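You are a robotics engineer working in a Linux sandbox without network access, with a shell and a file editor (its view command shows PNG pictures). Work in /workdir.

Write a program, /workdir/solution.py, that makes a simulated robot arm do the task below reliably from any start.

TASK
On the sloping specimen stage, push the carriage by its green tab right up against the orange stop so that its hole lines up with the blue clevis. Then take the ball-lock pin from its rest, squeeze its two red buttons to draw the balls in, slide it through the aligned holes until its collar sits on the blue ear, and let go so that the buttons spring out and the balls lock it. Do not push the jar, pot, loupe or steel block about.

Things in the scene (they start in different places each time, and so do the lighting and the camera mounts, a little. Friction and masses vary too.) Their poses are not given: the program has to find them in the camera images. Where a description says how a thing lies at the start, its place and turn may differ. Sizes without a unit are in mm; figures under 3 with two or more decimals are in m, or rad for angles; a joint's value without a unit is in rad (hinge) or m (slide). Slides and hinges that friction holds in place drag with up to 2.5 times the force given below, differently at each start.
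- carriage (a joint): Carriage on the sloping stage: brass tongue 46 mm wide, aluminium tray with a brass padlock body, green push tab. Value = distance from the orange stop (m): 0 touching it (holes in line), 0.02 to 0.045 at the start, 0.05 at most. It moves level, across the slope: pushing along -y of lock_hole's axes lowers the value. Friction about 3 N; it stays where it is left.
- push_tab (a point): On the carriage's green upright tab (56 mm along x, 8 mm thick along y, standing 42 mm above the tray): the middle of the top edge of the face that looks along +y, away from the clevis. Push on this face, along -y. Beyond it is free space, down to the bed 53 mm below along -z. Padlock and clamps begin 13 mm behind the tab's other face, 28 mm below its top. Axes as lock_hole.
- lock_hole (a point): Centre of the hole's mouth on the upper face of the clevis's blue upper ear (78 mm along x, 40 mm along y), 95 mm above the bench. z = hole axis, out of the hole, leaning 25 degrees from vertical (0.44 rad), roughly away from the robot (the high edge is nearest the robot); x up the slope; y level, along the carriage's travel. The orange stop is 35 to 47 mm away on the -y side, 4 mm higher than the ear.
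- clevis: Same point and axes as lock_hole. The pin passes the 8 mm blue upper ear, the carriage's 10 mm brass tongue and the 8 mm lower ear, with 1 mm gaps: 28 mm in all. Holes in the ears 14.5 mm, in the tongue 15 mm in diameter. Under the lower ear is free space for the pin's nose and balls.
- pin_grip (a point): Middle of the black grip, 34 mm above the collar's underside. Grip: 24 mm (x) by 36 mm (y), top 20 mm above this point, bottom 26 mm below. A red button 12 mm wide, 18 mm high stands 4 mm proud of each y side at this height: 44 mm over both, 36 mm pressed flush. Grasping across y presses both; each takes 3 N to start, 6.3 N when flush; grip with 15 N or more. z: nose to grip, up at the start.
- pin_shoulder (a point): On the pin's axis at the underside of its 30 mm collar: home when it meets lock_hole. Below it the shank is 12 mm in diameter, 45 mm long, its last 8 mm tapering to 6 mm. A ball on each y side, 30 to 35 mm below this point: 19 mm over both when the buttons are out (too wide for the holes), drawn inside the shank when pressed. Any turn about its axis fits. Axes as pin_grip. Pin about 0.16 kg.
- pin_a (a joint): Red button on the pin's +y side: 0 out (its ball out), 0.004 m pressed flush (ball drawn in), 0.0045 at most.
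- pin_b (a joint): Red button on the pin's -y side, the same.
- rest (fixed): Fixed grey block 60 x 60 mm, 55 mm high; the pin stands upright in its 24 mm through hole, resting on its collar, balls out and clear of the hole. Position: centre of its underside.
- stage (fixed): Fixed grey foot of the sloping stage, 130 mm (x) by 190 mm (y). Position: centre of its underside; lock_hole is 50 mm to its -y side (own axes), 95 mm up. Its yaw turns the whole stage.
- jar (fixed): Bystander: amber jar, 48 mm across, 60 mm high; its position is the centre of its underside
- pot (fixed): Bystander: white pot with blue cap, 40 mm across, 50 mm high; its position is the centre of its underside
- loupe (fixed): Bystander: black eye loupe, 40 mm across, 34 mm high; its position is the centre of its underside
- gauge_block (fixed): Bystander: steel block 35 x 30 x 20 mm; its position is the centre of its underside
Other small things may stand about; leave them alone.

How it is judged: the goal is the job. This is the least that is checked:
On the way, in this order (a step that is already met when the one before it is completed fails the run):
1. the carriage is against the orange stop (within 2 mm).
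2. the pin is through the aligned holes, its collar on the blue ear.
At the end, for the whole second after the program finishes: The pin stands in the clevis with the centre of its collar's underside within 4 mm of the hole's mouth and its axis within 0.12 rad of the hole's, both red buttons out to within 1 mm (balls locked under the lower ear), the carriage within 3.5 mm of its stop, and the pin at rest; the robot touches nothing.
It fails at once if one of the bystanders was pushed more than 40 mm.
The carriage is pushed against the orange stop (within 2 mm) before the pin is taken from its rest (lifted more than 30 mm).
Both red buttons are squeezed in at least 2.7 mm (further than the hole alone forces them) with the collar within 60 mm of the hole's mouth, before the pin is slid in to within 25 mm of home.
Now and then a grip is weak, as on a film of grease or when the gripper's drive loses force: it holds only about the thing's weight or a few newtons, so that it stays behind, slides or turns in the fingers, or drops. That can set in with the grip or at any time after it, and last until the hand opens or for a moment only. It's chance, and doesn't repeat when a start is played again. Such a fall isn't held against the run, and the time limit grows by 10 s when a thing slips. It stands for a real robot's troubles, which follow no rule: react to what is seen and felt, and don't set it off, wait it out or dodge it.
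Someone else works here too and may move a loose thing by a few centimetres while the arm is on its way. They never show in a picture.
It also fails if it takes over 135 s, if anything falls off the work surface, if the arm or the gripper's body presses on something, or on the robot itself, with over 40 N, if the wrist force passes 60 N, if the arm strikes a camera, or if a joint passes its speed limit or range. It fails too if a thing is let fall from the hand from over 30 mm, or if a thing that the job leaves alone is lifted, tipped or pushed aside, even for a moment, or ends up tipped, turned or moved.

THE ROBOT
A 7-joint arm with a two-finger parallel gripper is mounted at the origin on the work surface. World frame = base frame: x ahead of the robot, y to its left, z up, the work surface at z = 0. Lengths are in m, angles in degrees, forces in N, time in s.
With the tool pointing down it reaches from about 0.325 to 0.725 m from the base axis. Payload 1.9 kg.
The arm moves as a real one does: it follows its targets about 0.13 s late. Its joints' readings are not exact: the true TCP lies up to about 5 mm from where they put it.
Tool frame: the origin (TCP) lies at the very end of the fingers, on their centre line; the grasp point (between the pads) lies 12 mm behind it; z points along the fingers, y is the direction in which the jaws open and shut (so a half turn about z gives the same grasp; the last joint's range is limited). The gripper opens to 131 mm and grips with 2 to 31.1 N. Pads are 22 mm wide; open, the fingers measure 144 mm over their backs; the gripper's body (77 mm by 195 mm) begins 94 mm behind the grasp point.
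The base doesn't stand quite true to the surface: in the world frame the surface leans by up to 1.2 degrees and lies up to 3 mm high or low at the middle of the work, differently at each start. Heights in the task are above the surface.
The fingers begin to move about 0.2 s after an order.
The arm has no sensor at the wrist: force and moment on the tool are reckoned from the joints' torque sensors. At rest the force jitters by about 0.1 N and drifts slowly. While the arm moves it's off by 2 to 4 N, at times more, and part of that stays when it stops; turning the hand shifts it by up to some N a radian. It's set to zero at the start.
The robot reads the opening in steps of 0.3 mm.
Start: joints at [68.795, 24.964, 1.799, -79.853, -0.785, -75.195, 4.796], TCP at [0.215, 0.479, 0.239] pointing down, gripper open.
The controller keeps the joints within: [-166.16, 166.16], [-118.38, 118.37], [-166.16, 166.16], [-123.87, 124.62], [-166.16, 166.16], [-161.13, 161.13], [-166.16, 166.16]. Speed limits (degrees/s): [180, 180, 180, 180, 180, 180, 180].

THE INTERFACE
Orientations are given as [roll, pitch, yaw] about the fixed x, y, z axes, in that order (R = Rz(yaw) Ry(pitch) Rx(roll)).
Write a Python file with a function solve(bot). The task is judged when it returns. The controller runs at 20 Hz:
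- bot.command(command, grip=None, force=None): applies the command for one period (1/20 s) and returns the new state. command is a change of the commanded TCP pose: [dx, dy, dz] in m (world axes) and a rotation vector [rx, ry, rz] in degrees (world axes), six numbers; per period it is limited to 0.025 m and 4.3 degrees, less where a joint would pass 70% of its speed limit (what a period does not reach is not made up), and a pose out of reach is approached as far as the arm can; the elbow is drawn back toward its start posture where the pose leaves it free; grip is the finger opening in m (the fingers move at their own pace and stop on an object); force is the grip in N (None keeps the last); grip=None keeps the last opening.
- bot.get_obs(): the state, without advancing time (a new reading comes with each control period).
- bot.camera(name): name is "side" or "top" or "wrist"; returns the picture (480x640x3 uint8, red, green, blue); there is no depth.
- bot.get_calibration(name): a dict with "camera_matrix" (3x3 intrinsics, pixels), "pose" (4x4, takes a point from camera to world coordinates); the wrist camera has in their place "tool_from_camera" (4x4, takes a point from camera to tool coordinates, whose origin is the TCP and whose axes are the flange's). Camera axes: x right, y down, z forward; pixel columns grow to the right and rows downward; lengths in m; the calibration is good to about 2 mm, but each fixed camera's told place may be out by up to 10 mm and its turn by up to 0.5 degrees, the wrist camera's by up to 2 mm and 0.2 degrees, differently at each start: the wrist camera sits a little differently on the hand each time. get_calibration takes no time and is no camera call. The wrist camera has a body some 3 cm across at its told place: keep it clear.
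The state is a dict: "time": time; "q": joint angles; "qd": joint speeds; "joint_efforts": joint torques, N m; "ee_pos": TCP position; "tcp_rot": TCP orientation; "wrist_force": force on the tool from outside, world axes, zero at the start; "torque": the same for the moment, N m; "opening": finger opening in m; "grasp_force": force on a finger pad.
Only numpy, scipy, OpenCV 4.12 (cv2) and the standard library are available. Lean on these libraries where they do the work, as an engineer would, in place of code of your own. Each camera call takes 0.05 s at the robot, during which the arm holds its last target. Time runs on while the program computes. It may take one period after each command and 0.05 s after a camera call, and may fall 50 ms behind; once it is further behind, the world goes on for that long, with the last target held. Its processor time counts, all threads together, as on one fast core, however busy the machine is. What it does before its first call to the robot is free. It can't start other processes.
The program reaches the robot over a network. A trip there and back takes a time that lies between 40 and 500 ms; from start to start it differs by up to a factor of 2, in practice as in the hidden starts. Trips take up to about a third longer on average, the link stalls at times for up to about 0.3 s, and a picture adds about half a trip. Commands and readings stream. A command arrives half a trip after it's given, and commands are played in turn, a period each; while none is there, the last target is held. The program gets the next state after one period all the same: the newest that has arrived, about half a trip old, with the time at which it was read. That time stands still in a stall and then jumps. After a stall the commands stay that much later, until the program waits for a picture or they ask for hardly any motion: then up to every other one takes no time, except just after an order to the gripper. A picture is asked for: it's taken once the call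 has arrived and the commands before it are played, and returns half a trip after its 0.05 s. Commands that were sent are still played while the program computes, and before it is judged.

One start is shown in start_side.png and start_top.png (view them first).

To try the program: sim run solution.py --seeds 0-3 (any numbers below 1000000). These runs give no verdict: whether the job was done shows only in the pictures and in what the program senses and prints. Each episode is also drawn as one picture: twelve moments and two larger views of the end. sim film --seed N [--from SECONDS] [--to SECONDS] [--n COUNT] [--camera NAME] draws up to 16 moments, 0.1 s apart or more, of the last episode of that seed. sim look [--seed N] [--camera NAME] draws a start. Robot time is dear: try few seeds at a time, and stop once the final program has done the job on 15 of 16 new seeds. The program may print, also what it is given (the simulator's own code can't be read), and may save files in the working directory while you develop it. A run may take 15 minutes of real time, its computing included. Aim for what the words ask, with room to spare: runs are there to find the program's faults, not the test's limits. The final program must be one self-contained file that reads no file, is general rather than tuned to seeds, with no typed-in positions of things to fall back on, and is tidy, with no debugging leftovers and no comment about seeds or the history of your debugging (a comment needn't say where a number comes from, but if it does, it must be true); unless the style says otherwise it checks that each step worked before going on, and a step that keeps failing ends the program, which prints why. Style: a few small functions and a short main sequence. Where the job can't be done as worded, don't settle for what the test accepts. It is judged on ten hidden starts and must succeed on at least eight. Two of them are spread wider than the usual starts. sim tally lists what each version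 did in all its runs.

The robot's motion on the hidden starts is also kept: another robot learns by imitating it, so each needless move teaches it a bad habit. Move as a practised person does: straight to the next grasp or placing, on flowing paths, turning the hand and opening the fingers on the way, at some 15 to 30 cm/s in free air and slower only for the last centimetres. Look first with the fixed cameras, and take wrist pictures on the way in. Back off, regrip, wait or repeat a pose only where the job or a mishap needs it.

View /workdir/start_side.png

View /workdir/start_top.png

```bash
cd /workdir; ls -la; sim --help; sim run --help; sim look --help; sim film --help; nproc; python3 -c "import sys;print(sys.version)"; pip list 2>/dev/null
```

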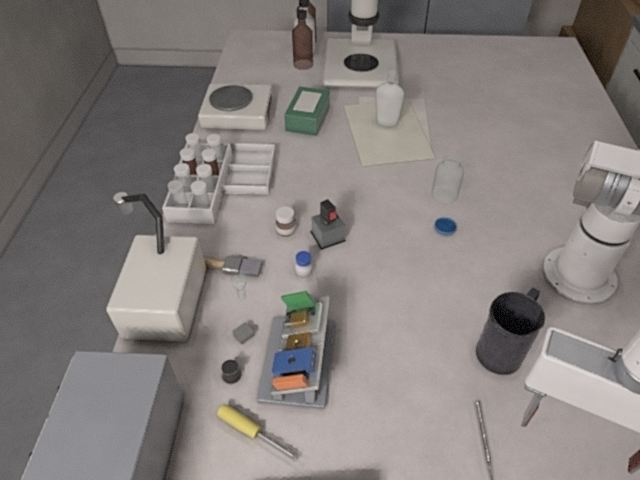

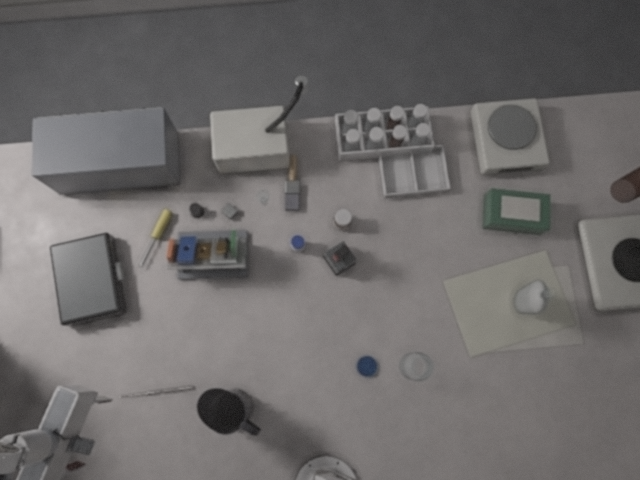

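```text
total 740
drwxr-xr-x  3 agent agent   4096 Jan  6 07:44 .
drwxr-xr-x 23 root  root    4096 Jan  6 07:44 ..
drwxr-xr-x  2 agent agent   4096 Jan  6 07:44 pics
-rw-r--r--  1 agent agent 400464 Jan  1  1970 start_side.png
-rw-r--r--  1 agent agent 343986 Jan  1  1970 start_top.png
usage: sim [-h] {run,look,film,tally} ...

positional arguments:
  {run,look,film,tally}

options:
  -h, --help            show this help message and exit
usage: sim run [-h] [--seeds SEEDS] [--film] program

positional arguments:
  program

options:
  -h, --help     show this help message and exit
  --seeds SEEDS
  --film
usage: sim look [-h] [--seed SEED] [--camera CAMERA]

options:
  -h, --help       show this help message and exit
  --seed SEED
  --camera CAMERA
usage: sim film [-h] [--seed SEED] [--from START] [--to STOP] [--n N]
                [--camera CAMERA]

options:
  -h, --help       show this help message and exit
  --seed SEED
  --from START
  --to STOP
  --n N
  --camera CAMERA
4
3.13.15 (main, Aug  5 2026, 12:25:43) [GCC 15.3.0]
```

```bash
cd /workdir; ls pics; sim tally; for s in 0 1 2; do sim look --seed $s; done; sim look --seed 0 --camera wrist; ls pics; python3 -c "
import cv2,scipy,numpy;print(cv2.__version__,scipy.__version__,numpy.__version__)"; python3 -c "import matplotlib"
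```

```text
no runs yet
picture: /workdir/pics/look_1.png
picture: /workdir/pics/look_2.png
picture: /workdir/pics/look_3.png
picture: /workdir/pics/look_4.png
look_1.png
look_2.png
look_3.png
look_4.png
4.12.0 1.16.1 2.3.5
Traceback (most recent call last):
  File "<string>", line 1, in <module>
    import matplotlib
ModuleNotFoundError: No module named 'matplotlib'
```

View /workdir/pics/look_1.png

View /workdir/pics/look_2.png

View /workdir/pics/look_3.png

View /workdir/pics/look_4.png

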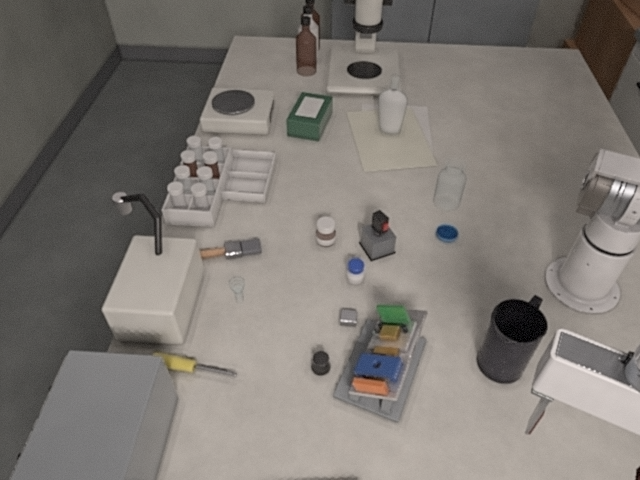

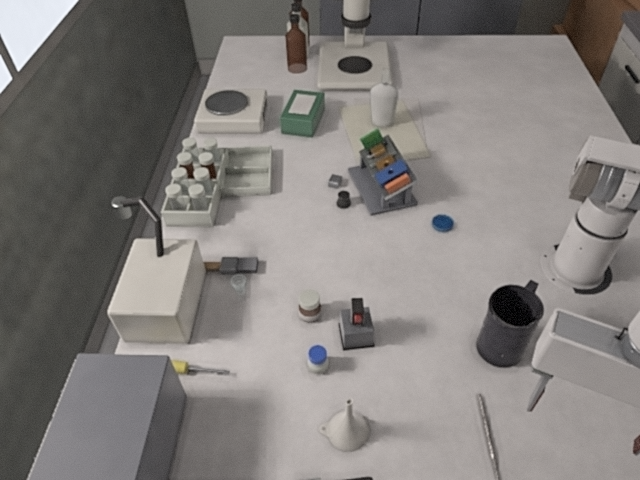

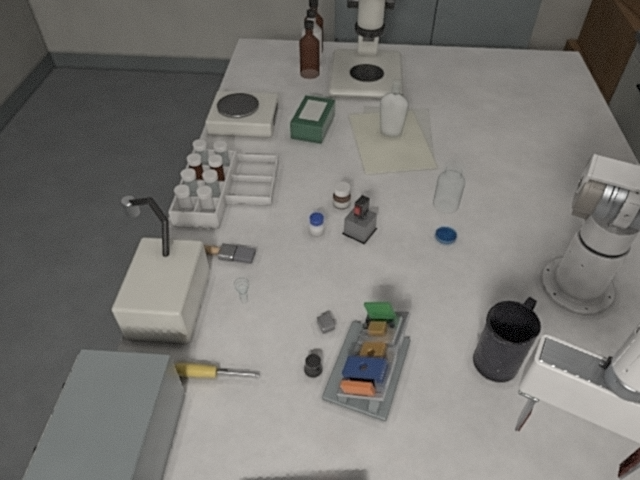

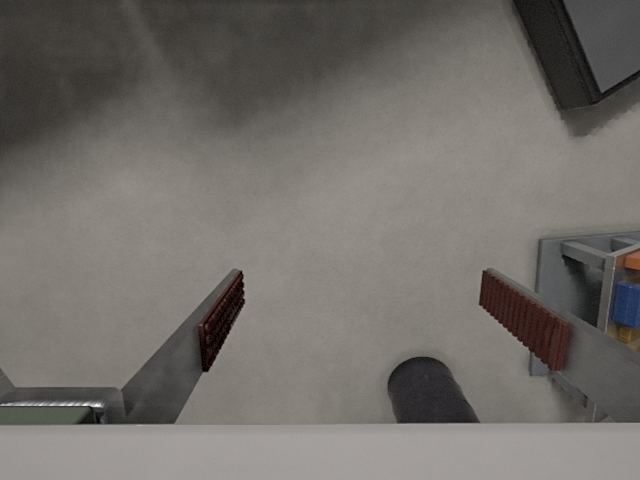

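```bash
cd /workdir; mkdir -p dev data; cat > dev/probe.py <<'E'
import numpy as np, cv2, pickle, time, os
def solve(bot):
    d={}
    o=bot.get_obs(); print(o)
    for n in ('side','top','wrist'):
        d[n]=bot.camera(n); d[n+'_cal']=bot.get_calibration(n)
        print(n,bot.get_obs()['time'],d[n+'_cal'])
    d['obs']=o
    k=0
    while os.path.exists(f'/workdir/data/p{k}.pkl'): k+=1
    pickle.dump(d,open(f'/workdir/data/p{k}.pkl','wb'))
E
time sim run dev/probe.py --seeds 0; ls data pics
```

```text
seed 0: ran (3.83 s)
  peaks (forces smoothed over 0.04 s; joint_speed as a share of its limit): {'wrist_N': 0.04, 'joint_speed': 0.0}
  printed:
    {'time': 0.0, 'q': array([ 68.7971845 ,  24.96458908,   1.88168581, -79.85769016,
            -0.6767668 , -75.19908724,   4.7967299 ]), 'qd': array([-0.18668964, -0.05156187, -0.13636134, -0.02163022, -0.00365024,
            0.20483284,  0.03340285]), 'joint_efforts': array([-1.84103950e-01, -2.62096036e+01, -1.68143021e+00,  9.68656430e+00,
           -6.61089311e-01, -4.31852390e-03,  4.22916413e-02]), 'ee_pos': array([0.21371954, 0.47950016, 0.23831838]), 'tcp_rot': array([-1.79861391e+02,  1.97938482e-02,  6.58794687e+01]), 'wrist_force': array([0., 0., 0.]), 'torque': array([-0.00254341, -0.00164517, -0.00382569]), 'grasp_force': 0.0, 'opening': 0.131246}
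    side 0.5583 {'camera_matrix': array([[527.12823182,   0.        , 324.26463461],
           [  0.        , 527.12823182, 236.20036467],
           [  0.        ,   0.        ,   1.        ]]), 'pose': array([[-0.99774815, -0.0593138 ,  0.03131301,  0.54169675],
           [-0.06470767,  0.72838085, -0.68211015,  0.76821198],
           [ 0.01765075, -0.68260033, -0.7305787 ,  0.92907588],
           [ 0.        ,  0.        ,  0.        ,  1.        ]])}
    top 1.3667 {'camera_matrix': array([[510.47233067,   0.        , 307.77398917],
           [  0.        , 510.47233067, 252.63032863],
           [  0.        ,   0.        ,   1.        ]]), 'pose': array([[-0.01013556, -0.98152514,  0.19106455,  0.3353836 ],
           [-0.99989765,  0.01187784,  0.00797573, -0.02352697],
           [-0.01009781, -0.19096415, -0.98154507,  1.35504845],
           [ 0.        ,  0.        ,  0.        ,  1.        ]])}
    wrist 2.2583 {'camera_matrix': array([[336.97380409,   0.        , 321.02021474],
           [  0.        , 336.97380409, 239.28354615],
           [  0.        ,   0.        ,   1.        ]]), 'tool_from_camera': array([[ 1.49368690e-04, -9.73435712e-01, -2.28960460e-01,
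             6.72785966e-02],
           [ 9.99999987e-01,  1.58209838e-04, -2.02585965e-05,
            -2.25283311e-02],
           [ 5.59442385e-05, -2.28960454e-01,  9.73435723e-01,
            -1.78852647e-01],
           [ 0.00000000e+00,  0.00000000e+00,  0.00000000e+00,
             1.00000000e+00]])}
1 run
data:
p0.pkl

pics:
look_1.png
look_2.png
look_3.png
look_4.png

real	0m4.882s
user	0m0.043s
sys	0m0.005s
```

```bash
cd /workdir; mkdir -p data/look; time (for s in $(seq 0 23); do for c in top side; do f=$(sim look --seed $s --camera $c | sed 's/picture: //'); mv $f data/look/${c}_$s.png; done; done); python3 - <<'E'
import cv2,numpy as np
ims=[cv2.imread(f'/workdir/data/look/top_{s}.png')[150:400,110:560] for s in range(24)]
cv2.imwrite('/workdir/pics/m.png',np.vstack([np.hstack(ims[i:i+4]) for i in range(0,24,4)]))
E
sim tally
```

View /workdir/pics/m.png

```text
version 1, dev/probe.py: 1 runs, on seeds 0; peak wrist force 0 N, highest fall 0 mm, largest shift of a thing to be left alone 0 mm
The program as it stands hasn't run.

real	1m16.572s
user	0m1.680s
sys	0m0.503s
```

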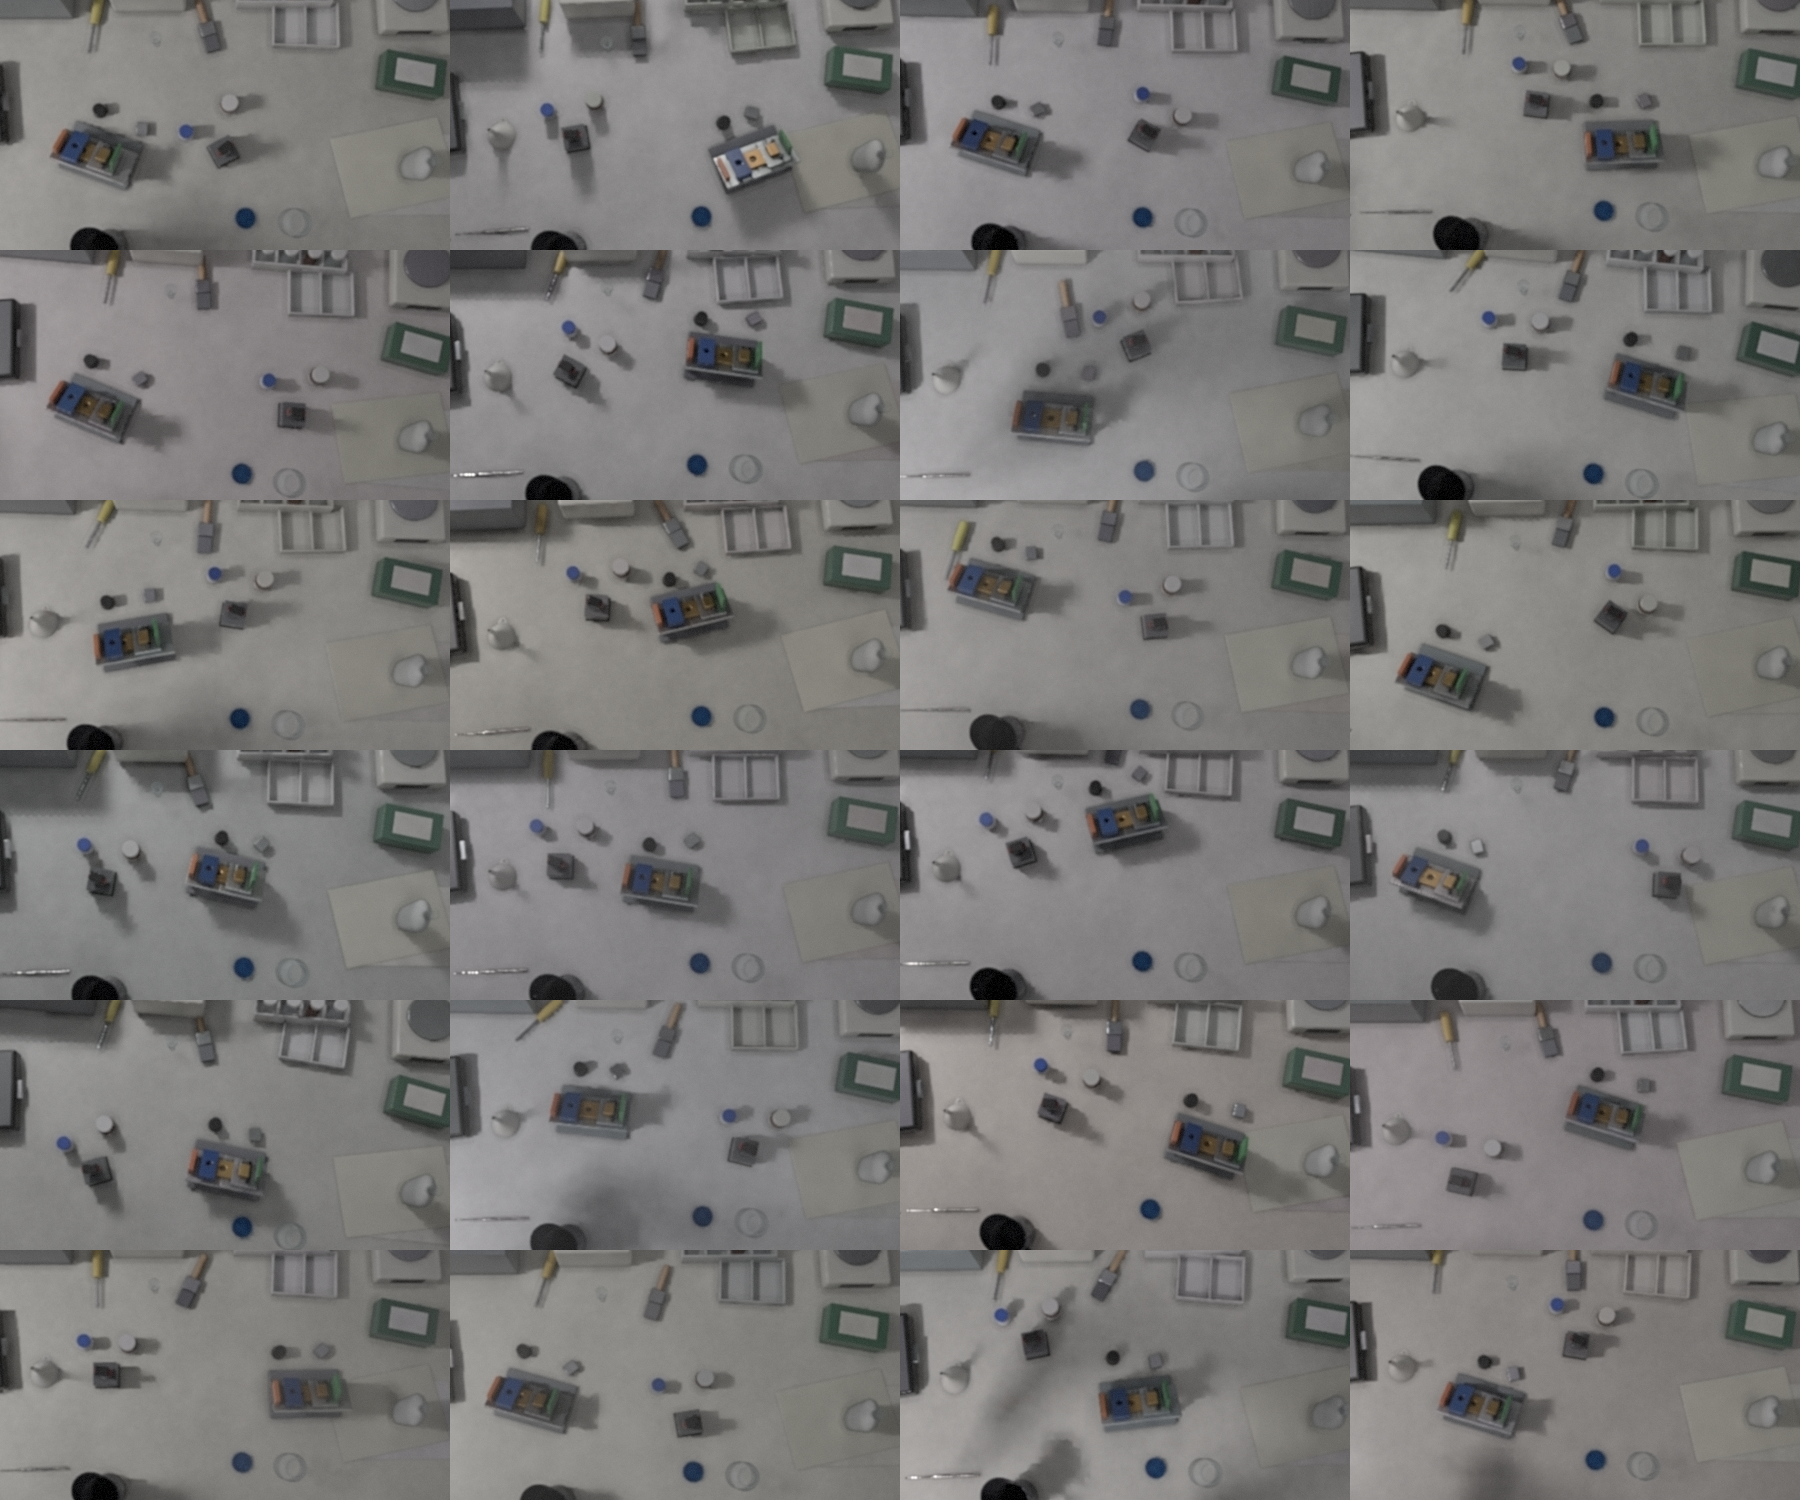

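```bash
cd /workdir; python3 - <<'E'
import cv2,numpy as np
ims=[cv2.resize(cv2.imread(f'/workdir/data/look/side_{s}.png')[110:440,250:470],None,fx=1.4,fy=1.4,interpolation=cv2.INTER_CUBIC) for s in range(24)]
cv2.imwrite('/workdir/pics/m.png',np.vstack([np.hstack(ims[i:i+6]) for i in range(0,24,6)]))
E
```

View /workdir/pics/m.png

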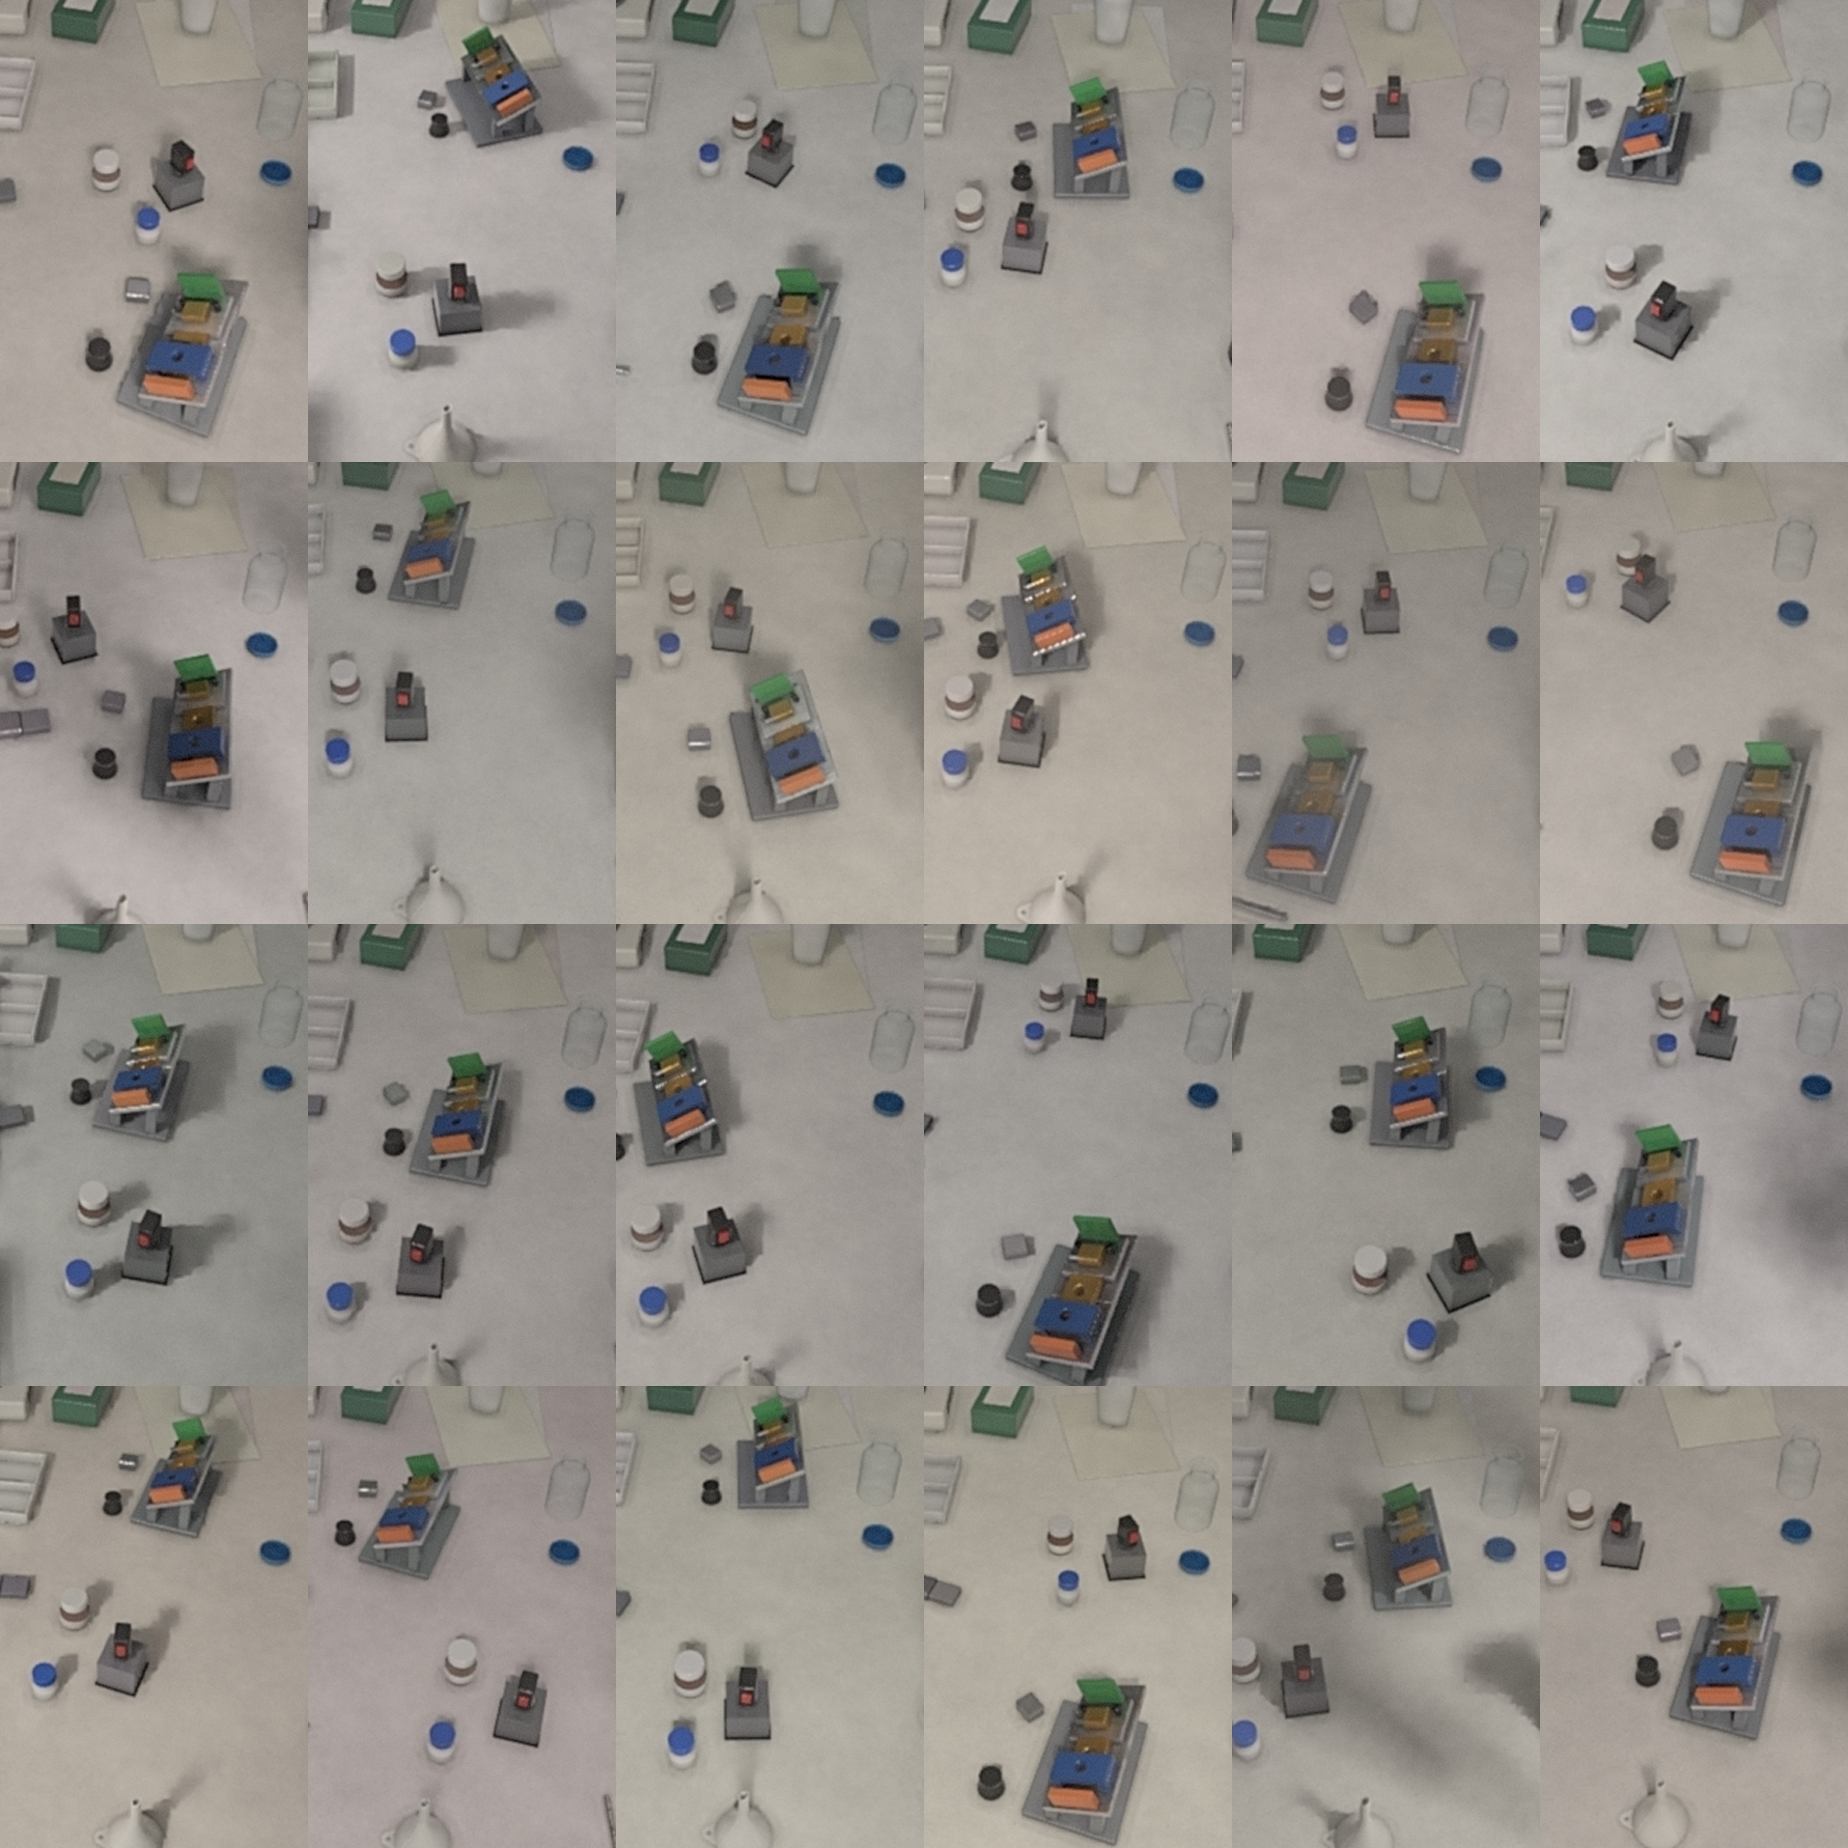

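```bash
cd /workdir; cat > dev/col.py <<'E'
import cv2,numpy as np,pickle
d=pickle.load(open('/workdir/data/p0.pkl','rb'))
cal=d['side_cal']
def ray(cal,uv,z):
    T=cal['pose'];v=T[:3,:3]@np.linalg.solve(cal['camera_matrix'],[*uv,1]);return T[:3,3]+v*(z-T[2,3])/v[2]
for s in range(24):
    im=cv2.imread(f'/workdir/data/look/side_{s}.png')[...,::-1].astype(np.float32)
    w=np.median(im[150:400,250:470].reshape(-1,3),0)
    im=im/w*0.6
    hsv=cv2.cvtColor(im,cv2.COLOR_RGB2HSV)
    H,S,V=hsv.transpose(2,0,1)
    out=[]
    for n,m in dict(red=((H<12)|(H>345))&(S>.35)&(V>.25),org=(H>=12)&(H<28)&(S>.4)&(V>.4),grn=(H>95)&(H<150)&(S>.25),blu=(H>205)&(H<240)&(S>.3)).items():
        k,l,st,c=cv2.connectedComponentsWithStats(m.astype(np.uint8))
        for i in range(1,k):
            p=ray(cal,c[i],.09)
            if st[i,4]>8 and .3<p[0]<.7 and abs(p[1])<.4:
                out.append(f"{n}{st[i,4]}@{p[0]:.2f},{p[1]:.2f} h{np.median((H[l==i]+60)%360)-60:.0f} s{np.median(S[l==i]):.2f} v{np.median(V[l==i]):.2f}")
    print(s,w,'\n   ',' | '.join(out))
E
python3 dev/col.py
```

```text
0 [159. 151. 143.] 
    red38@0.45,-0.06 h-1 s0.43 v0.39 | org363@0.47,0.33 h20 s0.49 v0.68 | grn59@0.67,-0.40 h149 s0.27 v0.35 | grn10@0.65,-0.40 h149 s0.27 v0.35 | grn501@0.43,0.18 h133 s0.40 v0.45 | blu283@0.31,-0.05 h214 s0.67 v0.37 | blu207@0.51,0.06 h226 s0.54 v0.55 | blu976@0.46,0.29 h221 s0.52 v0.48
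1 [176. 170. 167.] 
    red35@0.50,0.19 h-0 s0.43 v0.40 | org172@0.41,-0.21 h18 s0.48 v0.48 | grn232@0.48,-0.37 h119 s0.38 v0.28 | blu396@0.43,-0.25 h220 s0.47 v0.45 | blu266@0.32,-0.08 h213 s0.63 v0.36 | blu264@0.57,0.28 h224 s0.55 v0.54
2 [157. 154. 150.] 
    red38@0.51,-0.10 h0 s0.41 v0.42 | org352@0.50,0.33 h21 s0.50 v0.66 | grn453@0.46,0.17 h129 s0.40 v0.41 | blu144@0.60,-0.07 h226 s0.52 v0.45 | blu266@0.31,-0.04 h212 s0.64 v0.36 | blu839@0.49,0.30 h221 s0.47 v0.39
3 [162. 157. 150.] 
    red60@0.58,0.09 h-2 s0.41 v0.49 | org201@0.47,-0.06 h19 s0.50 v0.69 | grn329@0.49,-0.23 h131 s0.41 v0.47 | blu426@0.47,-0.10 h221 s0.52 v0.43 | blu277@0.33,-0.03 h213 s0.64 v0.39 | blu212@0.67,0.15 h225 s0.54 v0.52
4 [166. 157. 153.] 
    red10@0.49,-0.21 h1 s0.38 v0.53 | org314@0.45,0.36 h17 s0.46 v0.66 | grn439@0.42,0.19 h130 s0.34 v0.45 | blu127@0.57,-0.11 h225 s0.44 v0.49 | blu233@0.34,-0.05 h216 s0.46 v0.38 | blu891@0.44,0.32 h219 s0.44 v0.47
5 [173. 169. 164.] 
    red31@0.55,0.22 h-1 s0.40 v0.49 | org187@0.59,-0.09 h16 s0.49 v0.64 | grn79@0.68,-0.35 h149 s0.26 v0.38 | grn41@0.68,-0.38 h149 s0.26 v0.39 | grn21@0.66,-0.38 h149 s0.26 v0.39 | grn285@0.57,-0.27 h129 s0.39 v0.41 | blu374@0.58,-0.13 h222 s0.49 v0.42 | blu269@0.32,-0.05 h213 s0.64 v0.36 | blu236@0.64,0.25 h226 s0.51 v0.55
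6 [154. 148. 142.] 
    red46@0.63,-0.06 h-2 s0.41 v0.42 | org312@0.44,0.21 h20 s0.49 v0.55 | grn409@0.44,0.04 h131 s0.42 v0.38 | blu279@0.33,-0.02 h214 s0.63 v0.42 | blu181@0.69,0.06 h227 s0.54 v0.45 | blu667@0.44,0.17 h222 s0.49 v0.29
7 [154. 150. 145.] 
    red43@0.59,0.10 h-1 s0.40 v0.53 | org155@0.57,-0.18 h20 s0.46 v0.62 | grn269@0.55,-0.37 h130 s0.33 v0.42 | blu268@0.56,-0.23 h223 s0.38 v0.37 | blu226@0.33,-0.10 h217 s0.40 v0.37 | blu246@0.67,0.20 h226 s0.58 v0.53
8 [159. 153. 143.] 
    org203@0.45,0.23 h19 s0.45 v0.69 | grn371@0.49,0.08 h134 s0.34 v0.48 | blu216@0.32,-0.06 h217 s0.42 v0.35 | blu142@0.66,-0.00 h228 s0.42 v0.49 | blu563@0.46,0.19 h224 s0.35 v0.46
9 [171. 163. 153.] 
    org165@0.54,-0.02 h18 s0.45 v0.63 | grn265@0.58,-0.20 h130 s0.35 v0.44 | blu422@0.55,-0.07 h223 s0.43 v0.46 | blu239@0.31,-0.05 h217 s0.47 v0.42 | blu217@0.66,0.22 h228 s0.44 v0.56
10 [146. 140. 134.] 
    org64@0.62,0.35 h16 s0.41 v0.62 | blu116@0.58,-0.02 h227 s0.37 v0.55 | blu217@0.32,-0.04 h217 s0.43 v0.41 | blu168@0.62,0.32 h224 s0.32 v0.49 | blu142@0.58,0.31 h224 s0.31 v0.50
11 [165. 158. 151.] 
    org251@0.43,0.34 h16 s0.45 v0.66 | grn369@0.40,0.18 h133 s0.32 v0.48 | blu132@0.70,-0.13 h227 s0.44 v0.55 | blu239@0.34,-0.09 h216 s0.49 v0.38 | blu794@0.42,0.30 h223 s0.40 v0.47
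12 [142. 141. 135.] 
    red53@0.51,0.23 h-1 s0.41 v0.45 | org211@0.54,-0.03 h20 s0.50 v0.70 | grn315@0.51,-0.19 h130 s0.38 v0.43 | blu408@0.53,-0.07 h220 s0.49 v0.41 | blu275@0.30,-0.09 h214 s0.64 v0.39 | blu275@0.59,0.29 h226 s0.54 v0.59
13 [147. 142. 138.] 
    red60@0.55,0.26 h-1 s0.41 v0.45 | org260@0.51,0.07 h20 s0.51 v0.60 | grn339@0.49,-0.10 h128 s0.41 v0.38 | blu271@0.32,-0.04 h212 s0.66 v0.34 | blu485@0.51,0.02 h221 s0.52 v0.38 | blu283@0.65,0.32 h224 s0.56 v0.54
14 [154. 149. 144.] 
    red61@0.56,0.23 h-0 s0.44 v0.48 | org235@0.63,0.03 h18 s0.50 v0.60 | grn333@0.68,-0.13 h126 s0.41 v0.41 | blu503@0.64,-0.01 h219 s0.49 v0.43 | blu275@0.32,-0.03 h212 s0.65 v0.35 | blu293@0.64,0.33 h223 s0.56 v0.56
15 [153. 150. 146.] 
    red39@0.48,-0.28 h0 s0.42 v0.40 | org325@0.52,0.38 h16 s0.50 v0.60 | grn430@0.47,0.21 h128 s0.36 v0.36 | blu124@0.58,-0.18 h226 s0.54 v0.48 | blu273@0.30,-0.05 h212 s0.65 v0.33 | blu876@0.51,0.34 h220 s0.52 v0.39
16 [145. 141. 134.] 
    red30@0.46,-0.02 h8 s0.39 v0.50 | red59@0.39,0.26 h-1 s0.42 v0.41 | org236@0.46,-0.01 h16 s0.50 v0.63 | grn317@0.46,-0.19 h127 s0.39 v0.36 | blu290@0.33,-0.09 h213 s0.66 v0.36 | blu525@0.45,-0.05 h221 s0.55 v0.45 | blu350@0.45,0.36 h225 s0.59 v0.58
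17 [157. 152. 150.] 
    red41@0.47,-0.23 h-1 s0.43 v0.41 | org343@0.56,0.25 h17 s0.51 v0.63 | grn442@0.55,0.06 h130 s0.42 v0.43 | blu139@0.55,-0.15 h225 s0.51 v0.46 | blu284@0.31,-0.07 h212 s0.68 v0.32 | blu798@0.55,0.20 h220 s0.48 v0.38
18 [166. 158. 148.] 
    red40@0.54,0.15 h-2 s0.39 v0.48 | org167@0.48,-0.18 h19 s0.47 v0.64 | grn281@0.44,-0.37 h132 s0.41 v0.43 | blu307@0.47,-0.23 h222 s0.49 v0.34 | blu275@0.31,-0.06 h213 s0.66 v0.36 | blu248@0.65,0.20 h223 s0.62 v0.56
19 [160. 151. 147.] 
    red42@0.41,0.22 h-0 s0.40 v0.46 | org193@0.61,-0.08 h18 s0.51 v0.60 | grn277@0.57,-0.25 h131 s0.41 v0.36 | blu383@0.59,-0.12 h219 s0.49 v0.37 | blu275@0.34,-0.06 h212 s0.67 v0.38 | blu273@0.52,0.28 h224 s0.55 v0.53
20 [167. 163. 153.] 
    red57@0.53,0.23 h-2 s0.40 v0.48 | org184@0.49,-0.24 h20 s0.49 v0.63 | blu335@0.50,-0.29 h222 s0.53 v0.34 | blu282@0.33,-0.10 h214 s0.65 v0.37 | blu308@0.61,0.30 h225 s0.58 v0.57
21 [171. 165. 154.] 
    red38@0.41,-0.09 h-1 s0.41 v0.40 | org348@0.50,0.36 h19 s0.48 v0.62 | grn453@0.47,0.21 h132 s0.39 v0.37 | blu267@0.32,-0.04 h213 s0.65 v0.37 | blu160@0.51,0.02 h225 s0.54 v0.45 | blu988@0.49,0.33 h221 s0.53 v0.44
22 [141. 137. 130.] 
    org158@0.45,-0.01 h20 s0.44 v0.66 | grn233@0.48,-0.18 h128 s0.30 v0.40 | blu347@0.45,-0.05 h223 s0.35 v0.38 | blu227@0.32,-0.07 h217 s0.43 v0.47 | blu254@0.68,0.29 h227 s0.46 v0.64
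23 [157. 150. 142.] 
    red29@0.63,-0.10 h-1 s0.42 v0.44 | org318@0.46,0.22 h17 s0.50 v0.65 | grn429@0.43,0.05 h133 s0.40 v0.40 | blu276@0.34,-0.11 h213 s0.65 v0.40 | blu820@0.45,0.18 h220 s0.52 v0.46
```

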